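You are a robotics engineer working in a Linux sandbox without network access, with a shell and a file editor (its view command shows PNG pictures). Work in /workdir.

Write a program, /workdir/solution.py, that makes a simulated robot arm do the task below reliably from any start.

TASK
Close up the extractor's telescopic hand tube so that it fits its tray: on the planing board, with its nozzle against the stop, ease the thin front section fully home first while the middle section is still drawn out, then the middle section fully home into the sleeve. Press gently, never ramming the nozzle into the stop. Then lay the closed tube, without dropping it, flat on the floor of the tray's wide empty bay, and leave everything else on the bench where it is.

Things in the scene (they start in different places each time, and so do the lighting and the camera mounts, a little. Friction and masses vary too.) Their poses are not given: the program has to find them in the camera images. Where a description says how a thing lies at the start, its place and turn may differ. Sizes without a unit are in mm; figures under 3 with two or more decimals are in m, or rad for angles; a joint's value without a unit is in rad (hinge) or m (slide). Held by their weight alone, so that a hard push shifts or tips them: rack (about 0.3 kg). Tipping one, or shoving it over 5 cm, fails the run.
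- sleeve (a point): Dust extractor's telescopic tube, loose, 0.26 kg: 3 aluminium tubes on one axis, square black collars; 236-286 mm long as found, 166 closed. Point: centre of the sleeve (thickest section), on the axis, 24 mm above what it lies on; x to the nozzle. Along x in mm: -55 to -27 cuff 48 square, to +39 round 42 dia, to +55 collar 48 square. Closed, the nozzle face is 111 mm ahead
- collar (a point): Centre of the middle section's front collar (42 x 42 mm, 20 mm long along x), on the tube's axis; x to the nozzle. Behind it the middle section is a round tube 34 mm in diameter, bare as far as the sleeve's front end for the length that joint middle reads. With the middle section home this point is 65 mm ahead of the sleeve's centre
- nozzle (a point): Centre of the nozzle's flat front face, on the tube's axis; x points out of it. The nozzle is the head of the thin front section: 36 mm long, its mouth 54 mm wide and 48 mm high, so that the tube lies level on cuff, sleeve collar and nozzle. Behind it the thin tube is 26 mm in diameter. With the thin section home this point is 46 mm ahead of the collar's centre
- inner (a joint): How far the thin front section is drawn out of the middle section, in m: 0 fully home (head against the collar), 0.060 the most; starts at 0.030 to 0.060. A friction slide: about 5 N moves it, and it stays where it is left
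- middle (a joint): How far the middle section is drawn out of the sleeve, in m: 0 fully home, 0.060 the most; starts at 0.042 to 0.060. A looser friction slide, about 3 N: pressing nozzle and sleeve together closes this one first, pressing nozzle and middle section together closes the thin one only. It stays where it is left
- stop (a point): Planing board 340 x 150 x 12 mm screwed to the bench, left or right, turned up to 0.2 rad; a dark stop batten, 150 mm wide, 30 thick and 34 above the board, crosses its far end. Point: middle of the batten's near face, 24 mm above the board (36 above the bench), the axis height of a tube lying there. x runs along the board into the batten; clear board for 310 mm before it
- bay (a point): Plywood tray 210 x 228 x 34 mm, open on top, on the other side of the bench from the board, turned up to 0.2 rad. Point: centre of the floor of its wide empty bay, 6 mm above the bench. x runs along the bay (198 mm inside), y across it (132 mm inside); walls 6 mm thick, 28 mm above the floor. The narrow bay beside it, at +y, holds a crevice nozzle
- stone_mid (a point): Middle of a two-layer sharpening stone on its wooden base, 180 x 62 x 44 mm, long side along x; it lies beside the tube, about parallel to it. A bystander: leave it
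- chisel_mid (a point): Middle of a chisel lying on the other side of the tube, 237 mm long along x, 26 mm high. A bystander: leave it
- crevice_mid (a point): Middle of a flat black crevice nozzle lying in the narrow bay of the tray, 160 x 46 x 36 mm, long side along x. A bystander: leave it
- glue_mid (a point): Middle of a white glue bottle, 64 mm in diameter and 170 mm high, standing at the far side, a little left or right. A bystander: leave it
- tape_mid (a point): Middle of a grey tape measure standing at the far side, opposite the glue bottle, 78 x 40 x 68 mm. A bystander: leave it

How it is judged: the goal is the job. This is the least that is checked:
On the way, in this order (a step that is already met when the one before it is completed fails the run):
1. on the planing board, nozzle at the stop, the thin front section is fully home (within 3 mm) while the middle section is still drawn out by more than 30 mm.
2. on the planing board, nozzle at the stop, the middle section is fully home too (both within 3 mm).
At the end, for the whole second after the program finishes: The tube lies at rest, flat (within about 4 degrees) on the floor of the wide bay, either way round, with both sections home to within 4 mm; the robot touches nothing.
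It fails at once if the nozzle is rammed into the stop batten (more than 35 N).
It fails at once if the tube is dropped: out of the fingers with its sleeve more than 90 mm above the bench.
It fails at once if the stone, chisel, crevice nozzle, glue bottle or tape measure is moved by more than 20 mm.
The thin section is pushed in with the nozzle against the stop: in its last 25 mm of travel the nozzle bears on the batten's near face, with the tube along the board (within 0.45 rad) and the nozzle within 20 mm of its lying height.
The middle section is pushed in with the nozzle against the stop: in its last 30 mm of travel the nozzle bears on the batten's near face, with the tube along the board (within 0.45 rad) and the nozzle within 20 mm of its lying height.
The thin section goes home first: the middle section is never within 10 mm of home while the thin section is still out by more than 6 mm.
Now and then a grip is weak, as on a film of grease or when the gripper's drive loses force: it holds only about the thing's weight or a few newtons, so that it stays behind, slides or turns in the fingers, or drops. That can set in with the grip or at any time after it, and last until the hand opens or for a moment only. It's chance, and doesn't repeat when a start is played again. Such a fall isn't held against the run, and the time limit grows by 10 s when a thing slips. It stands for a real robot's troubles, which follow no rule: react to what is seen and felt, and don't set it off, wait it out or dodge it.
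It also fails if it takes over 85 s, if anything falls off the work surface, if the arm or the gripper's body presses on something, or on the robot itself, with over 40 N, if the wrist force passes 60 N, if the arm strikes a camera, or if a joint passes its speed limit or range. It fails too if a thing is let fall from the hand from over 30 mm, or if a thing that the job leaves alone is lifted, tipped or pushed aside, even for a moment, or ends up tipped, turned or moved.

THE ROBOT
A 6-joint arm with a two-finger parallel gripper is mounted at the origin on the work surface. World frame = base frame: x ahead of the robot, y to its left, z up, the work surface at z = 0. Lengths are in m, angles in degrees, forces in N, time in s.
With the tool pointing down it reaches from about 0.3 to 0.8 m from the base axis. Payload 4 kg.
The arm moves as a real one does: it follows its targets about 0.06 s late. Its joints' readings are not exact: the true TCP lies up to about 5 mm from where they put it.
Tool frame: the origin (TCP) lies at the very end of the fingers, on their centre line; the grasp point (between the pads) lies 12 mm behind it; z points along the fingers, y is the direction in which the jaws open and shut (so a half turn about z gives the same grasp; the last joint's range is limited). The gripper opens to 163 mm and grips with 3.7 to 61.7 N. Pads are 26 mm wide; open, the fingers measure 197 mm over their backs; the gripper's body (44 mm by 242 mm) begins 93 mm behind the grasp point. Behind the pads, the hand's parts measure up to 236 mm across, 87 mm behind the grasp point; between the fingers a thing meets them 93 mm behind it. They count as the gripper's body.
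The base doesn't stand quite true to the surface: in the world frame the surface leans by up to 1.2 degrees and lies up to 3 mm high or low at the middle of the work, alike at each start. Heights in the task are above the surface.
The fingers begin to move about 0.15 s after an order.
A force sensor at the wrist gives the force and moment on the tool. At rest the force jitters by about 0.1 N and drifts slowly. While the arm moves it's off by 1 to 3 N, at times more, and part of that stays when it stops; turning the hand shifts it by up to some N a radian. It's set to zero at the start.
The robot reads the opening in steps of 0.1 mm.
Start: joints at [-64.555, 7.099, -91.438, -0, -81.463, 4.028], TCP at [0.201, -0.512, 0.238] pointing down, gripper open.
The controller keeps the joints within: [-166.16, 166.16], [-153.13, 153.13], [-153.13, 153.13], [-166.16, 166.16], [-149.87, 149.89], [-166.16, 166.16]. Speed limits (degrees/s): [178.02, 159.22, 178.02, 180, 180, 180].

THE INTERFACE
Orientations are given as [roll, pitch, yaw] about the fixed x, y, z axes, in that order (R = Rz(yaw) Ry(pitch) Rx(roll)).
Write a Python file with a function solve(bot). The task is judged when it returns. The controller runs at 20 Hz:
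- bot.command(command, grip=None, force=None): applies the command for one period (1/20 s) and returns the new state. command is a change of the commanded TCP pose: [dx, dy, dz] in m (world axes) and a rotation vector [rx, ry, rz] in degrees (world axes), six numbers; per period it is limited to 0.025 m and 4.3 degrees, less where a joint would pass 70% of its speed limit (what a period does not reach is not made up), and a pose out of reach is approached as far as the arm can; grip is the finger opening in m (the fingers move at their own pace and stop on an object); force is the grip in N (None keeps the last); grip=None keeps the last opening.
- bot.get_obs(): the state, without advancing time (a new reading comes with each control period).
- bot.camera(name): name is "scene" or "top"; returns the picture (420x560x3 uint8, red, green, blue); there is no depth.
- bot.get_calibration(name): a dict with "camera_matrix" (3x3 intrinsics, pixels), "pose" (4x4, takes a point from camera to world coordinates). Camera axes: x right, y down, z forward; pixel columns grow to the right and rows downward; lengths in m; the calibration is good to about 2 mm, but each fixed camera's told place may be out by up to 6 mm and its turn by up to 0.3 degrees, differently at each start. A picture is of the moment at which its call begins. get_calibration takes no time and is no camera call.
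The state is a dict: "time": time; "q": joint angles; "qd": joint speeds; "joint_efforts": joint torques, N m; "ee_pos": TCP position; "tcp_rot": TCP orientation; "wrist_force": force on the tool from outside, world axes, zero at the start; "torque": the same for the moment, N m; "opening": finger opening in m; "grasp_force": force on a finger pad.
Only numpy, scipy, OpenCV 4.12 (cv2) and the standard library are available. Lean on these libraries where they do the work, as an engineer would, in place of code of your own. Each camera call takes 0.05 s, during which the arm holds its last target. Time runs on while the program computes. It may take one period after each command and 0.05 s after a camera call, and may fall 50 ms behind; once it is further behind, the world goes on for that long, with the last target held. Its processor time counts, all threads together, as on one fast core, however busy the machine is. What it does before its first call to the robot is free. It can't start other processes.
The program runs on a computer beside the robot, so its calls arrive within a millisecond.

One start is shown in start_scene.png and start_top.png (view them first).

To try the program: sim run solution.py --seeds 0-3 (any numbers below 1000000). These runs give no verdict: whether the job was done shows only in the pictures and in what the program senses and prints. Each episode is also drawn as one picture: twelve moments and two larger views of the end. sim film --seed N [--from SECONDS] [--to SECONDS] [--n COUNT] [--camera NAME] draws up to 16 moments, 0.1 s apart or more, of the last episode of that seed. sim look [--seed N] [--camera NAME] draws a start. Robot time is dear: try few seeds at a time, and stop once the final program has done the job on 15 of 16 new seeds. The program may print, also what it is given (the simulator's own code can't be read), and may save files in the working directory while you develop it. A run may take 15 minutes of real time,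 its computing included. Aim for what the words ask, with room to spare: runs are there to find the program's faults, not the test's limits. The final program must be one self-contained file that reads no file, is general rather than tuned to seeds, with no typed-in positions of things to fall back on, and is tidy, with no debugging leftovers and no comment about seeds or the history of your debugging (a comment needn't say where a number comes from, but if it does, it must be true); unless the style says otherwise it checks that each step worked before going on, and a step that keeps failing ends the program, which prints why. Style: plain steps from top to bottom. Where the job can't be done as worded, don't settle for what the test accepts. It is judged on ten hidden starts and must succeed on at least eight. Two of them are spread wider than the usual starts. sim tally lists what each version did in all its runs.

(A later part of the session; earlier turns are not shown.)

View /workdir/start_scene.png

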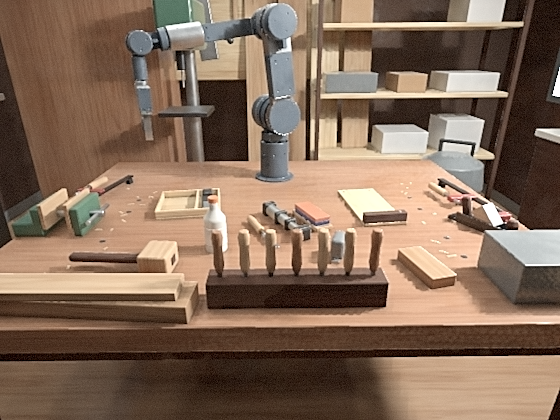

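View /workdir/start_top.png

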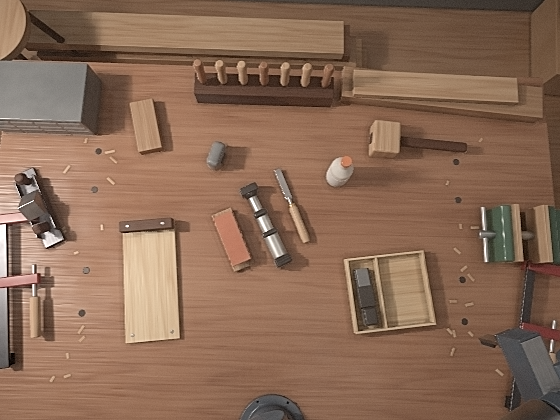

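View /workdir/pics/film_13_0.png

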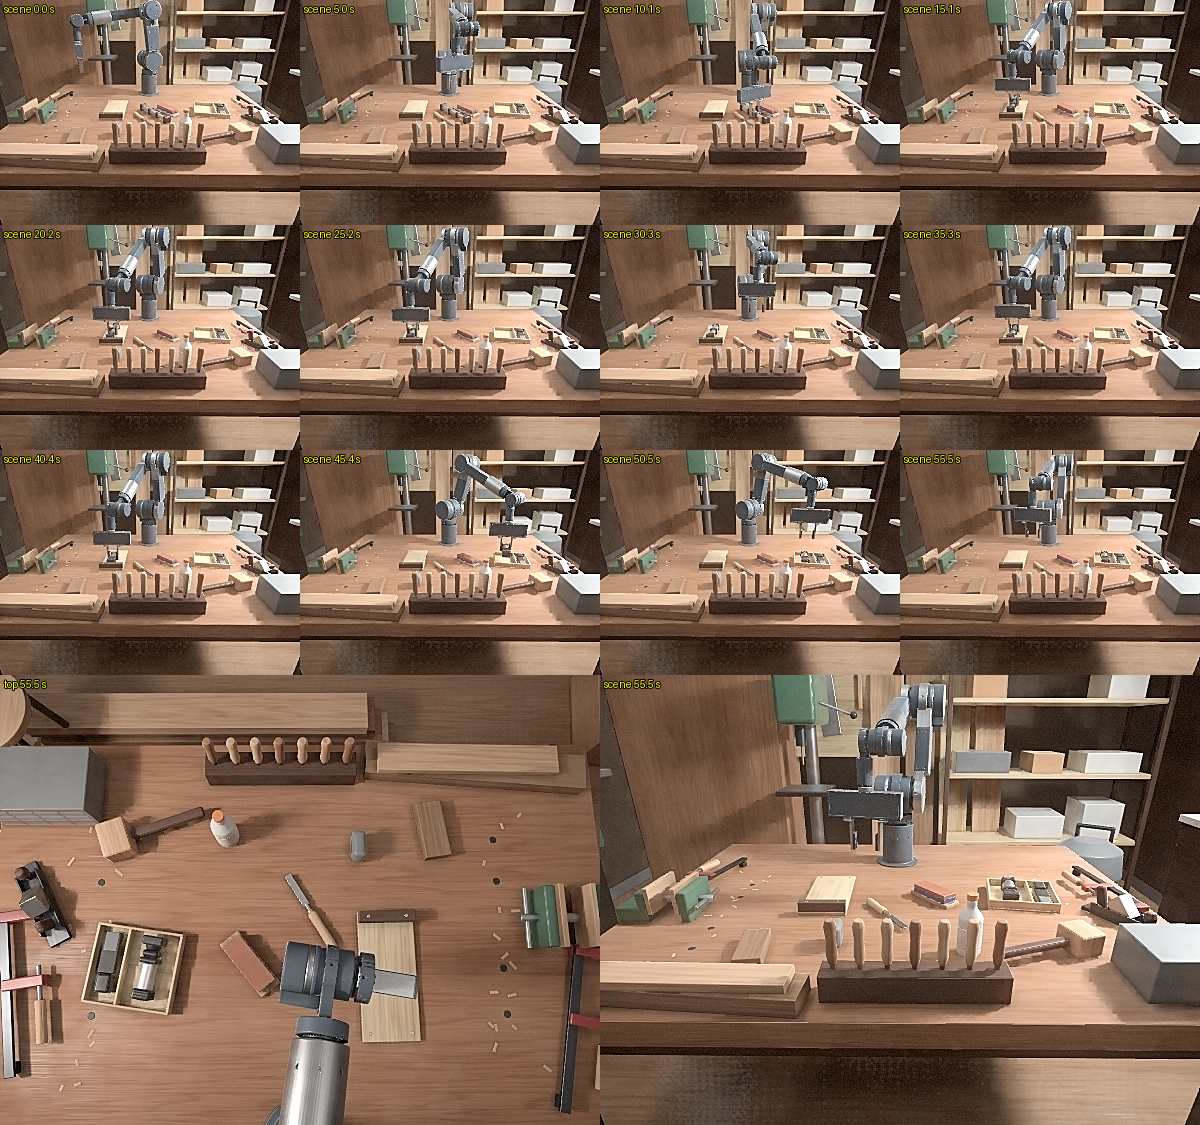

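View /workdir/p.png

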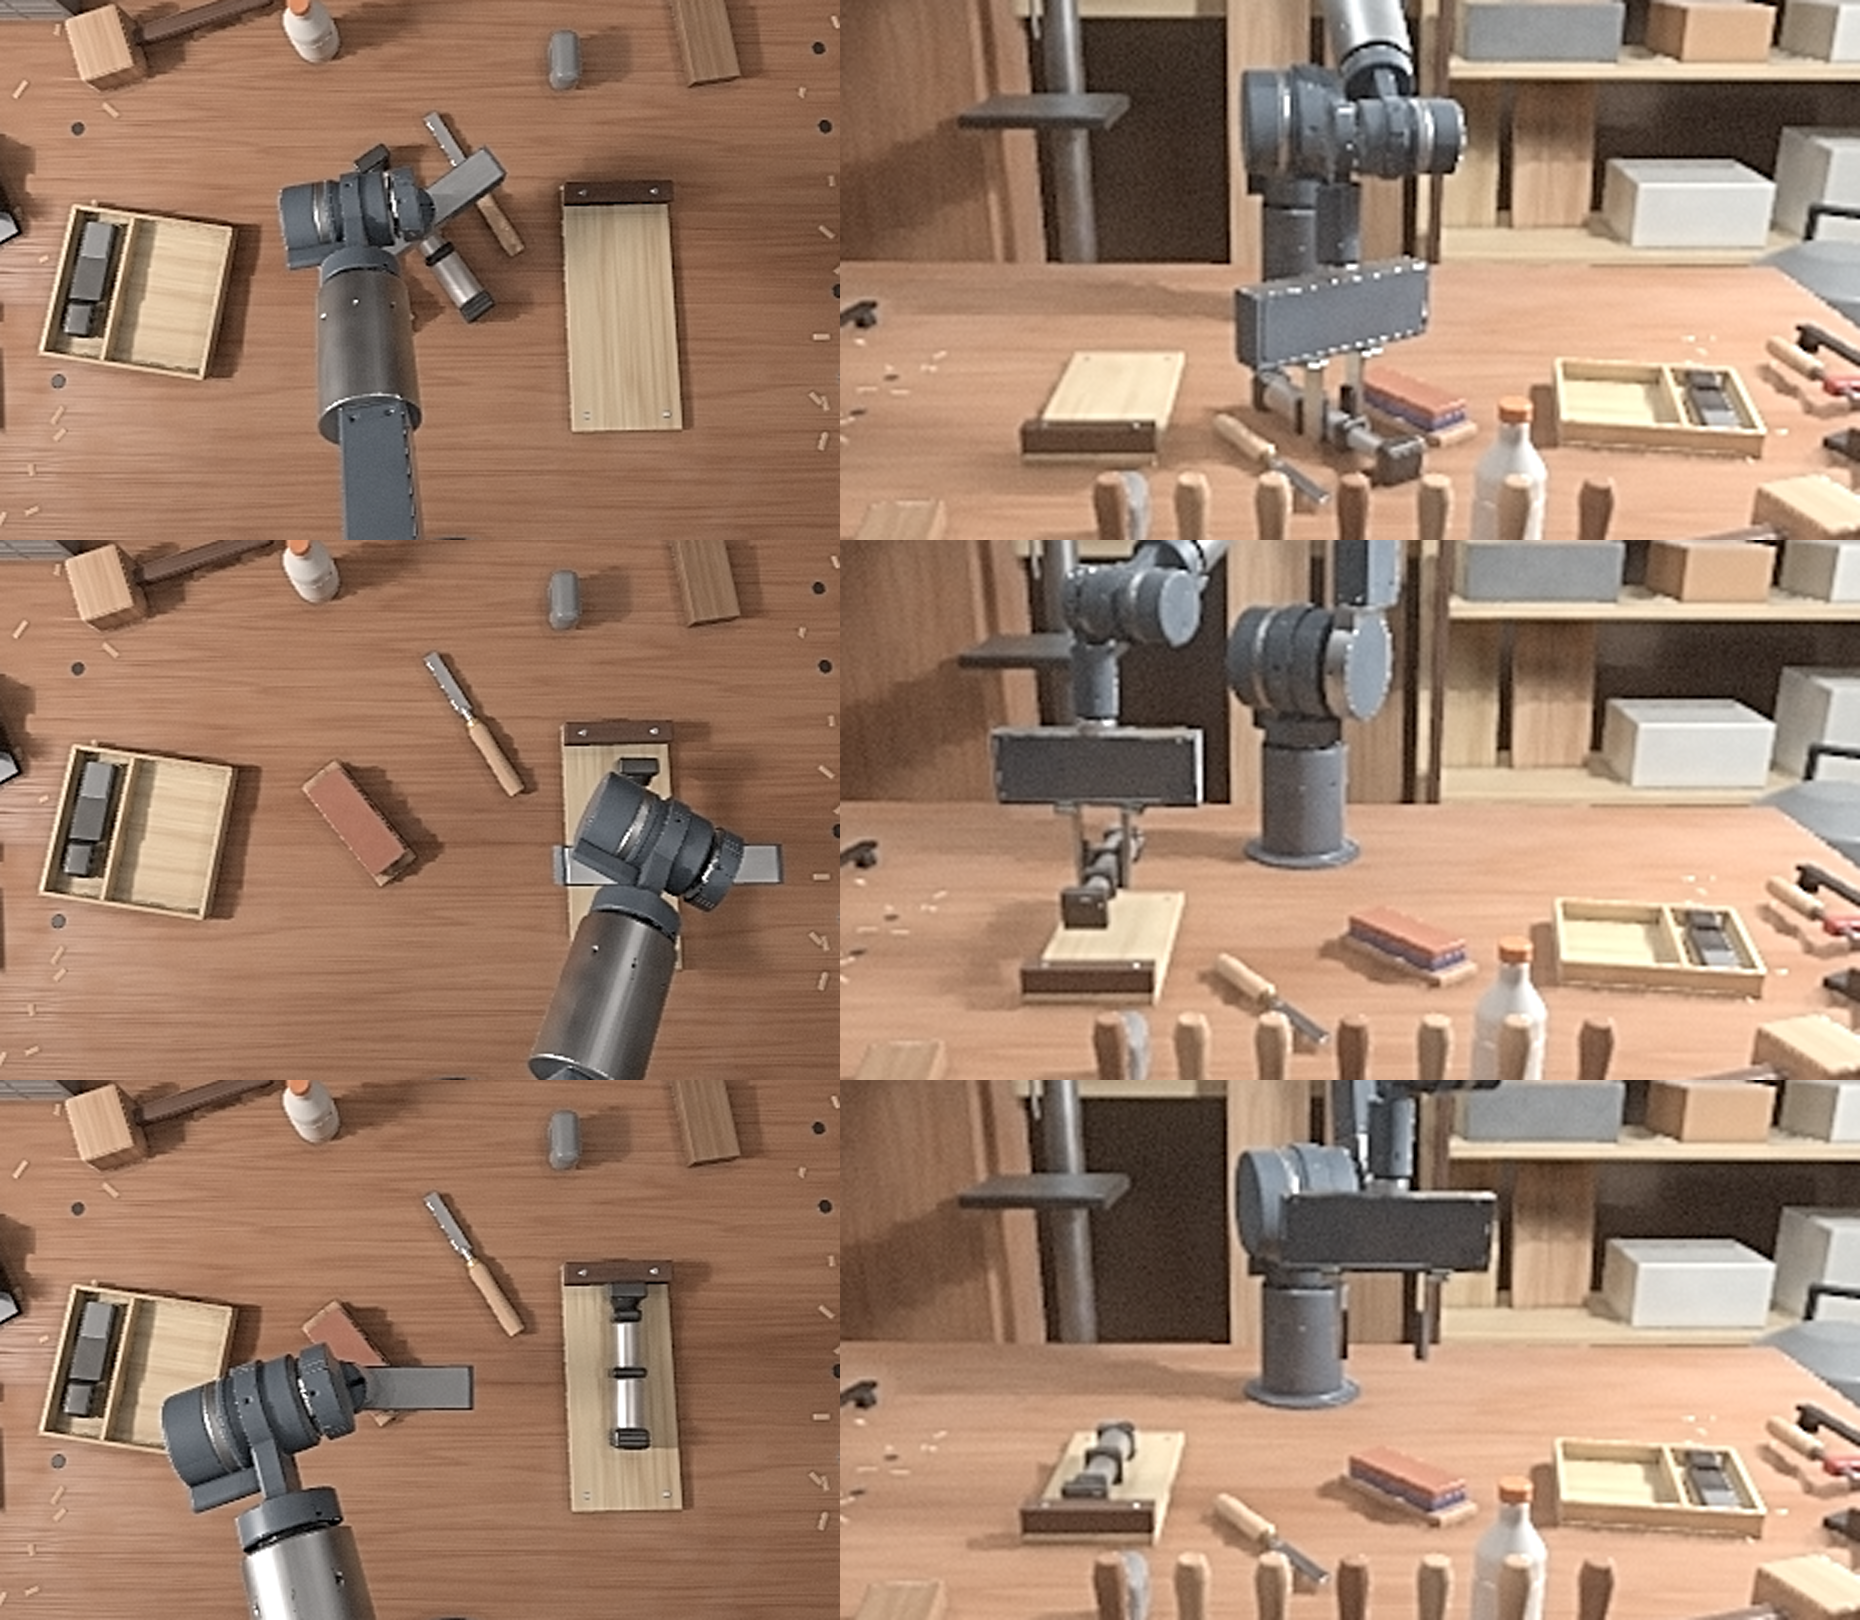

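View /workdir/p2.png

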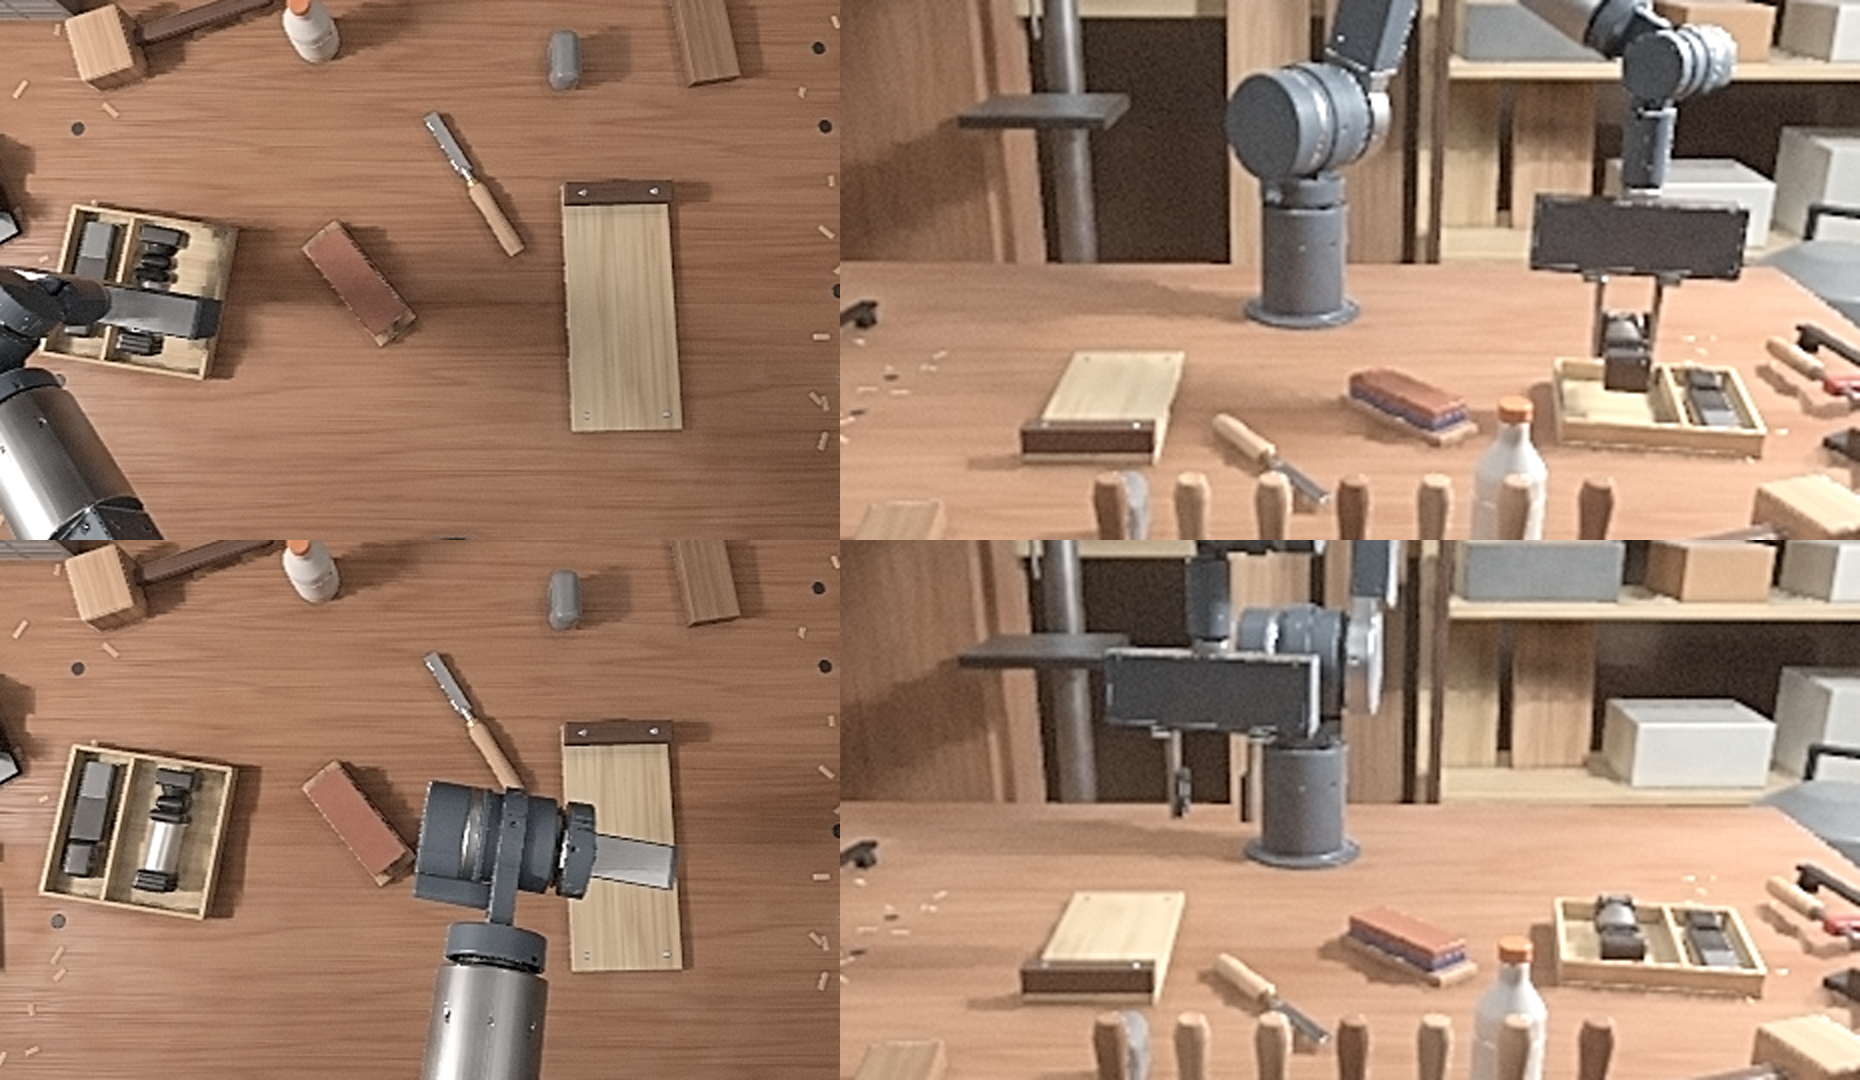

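```bash
cd /workdir; cat > tv2.py <<'E'
import numpy as np, cv2, pickle, vis as V
log,pics=pickle.load(open('log0.pk','rb'))
class B:
    def __init__(s,p): s.im,s.c=p; s.k=0
    def get_calibration(s,n): return s.c
    def camera(s,n): s.k+=1; return s.im[s.k%len(s.im)]
d=np.load('data/s0.npz'); b0=B((d['top'],dict(camera_matrix=d['top_K'],pose=d['top_T'])))
v=V.View(b0); stop,_=V.find_stop(v); bay,_=V.find_bay(v); rows=[]
for b in (b0,B(pics['thin']['top']),B(pics['end']['top'])):
    v=V.View(b); t=V.find_tube(v,stop,bay); print(t)
    X,Y=np.meshgrid(np.arange(-80,250,.5)*.001,np.arange(-60,60,.5)*.001)
    p=v.pixels(V.to_world(t,X,Y),V.support_height(t.xy,stop,bay)+.035)
    r=[cv2.remap(m,p,None,cv2.INTER_CUBIC) for m in (b.im[0],(np.dstack([v.black,v.grey,v.pine])*255).astype(np.uint8),(np.dstack([v.dark]*3)*255).astype(np.uint8))]
    for im in r:
        for x in np.array([-55,-27,39,55,55+t.middle*1e3,75+t.middle*1e3,75+(t.middle+t.inner)*1e3,111+(t.middle+t.inner)*1e3]): im[:40,int((x+80)*2)]=(255,0,0); im[-40:,int((x+80)*2)]=(255,0,0)
    rows.append(np.hstack(r))
cv2.imwrite('p.png',np.vstack(rows)[...,::-1])
E
python3 tv2.py
```

View /workdir/p.png

```text
Tube(xy=array([ 0.43797527, -0.00516964]), yaw=np.float64(0.6475343133230163), middle=np.float64(0.05628900241202342), inner=np.float64(0.053369275350157556), match=np.float32(0.87336916))
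Tube(xy=array([ 0.37757013, -0.23851472]), yaw=np.float64(-0.023718428081414444), middle=np.float64(0.05977972711933969), inner=np.float64(0.004052798384814174), match=np.float32(0.80986416))
Tube(xy=array([0.40464791, 0.40552019]), yaw=np.float64(-0.16450040042445835), middle=np.float64(-0.001999689340884833), inner=np.float64(-0.0019954299301216272), match=np.float32(0.6772854))
```

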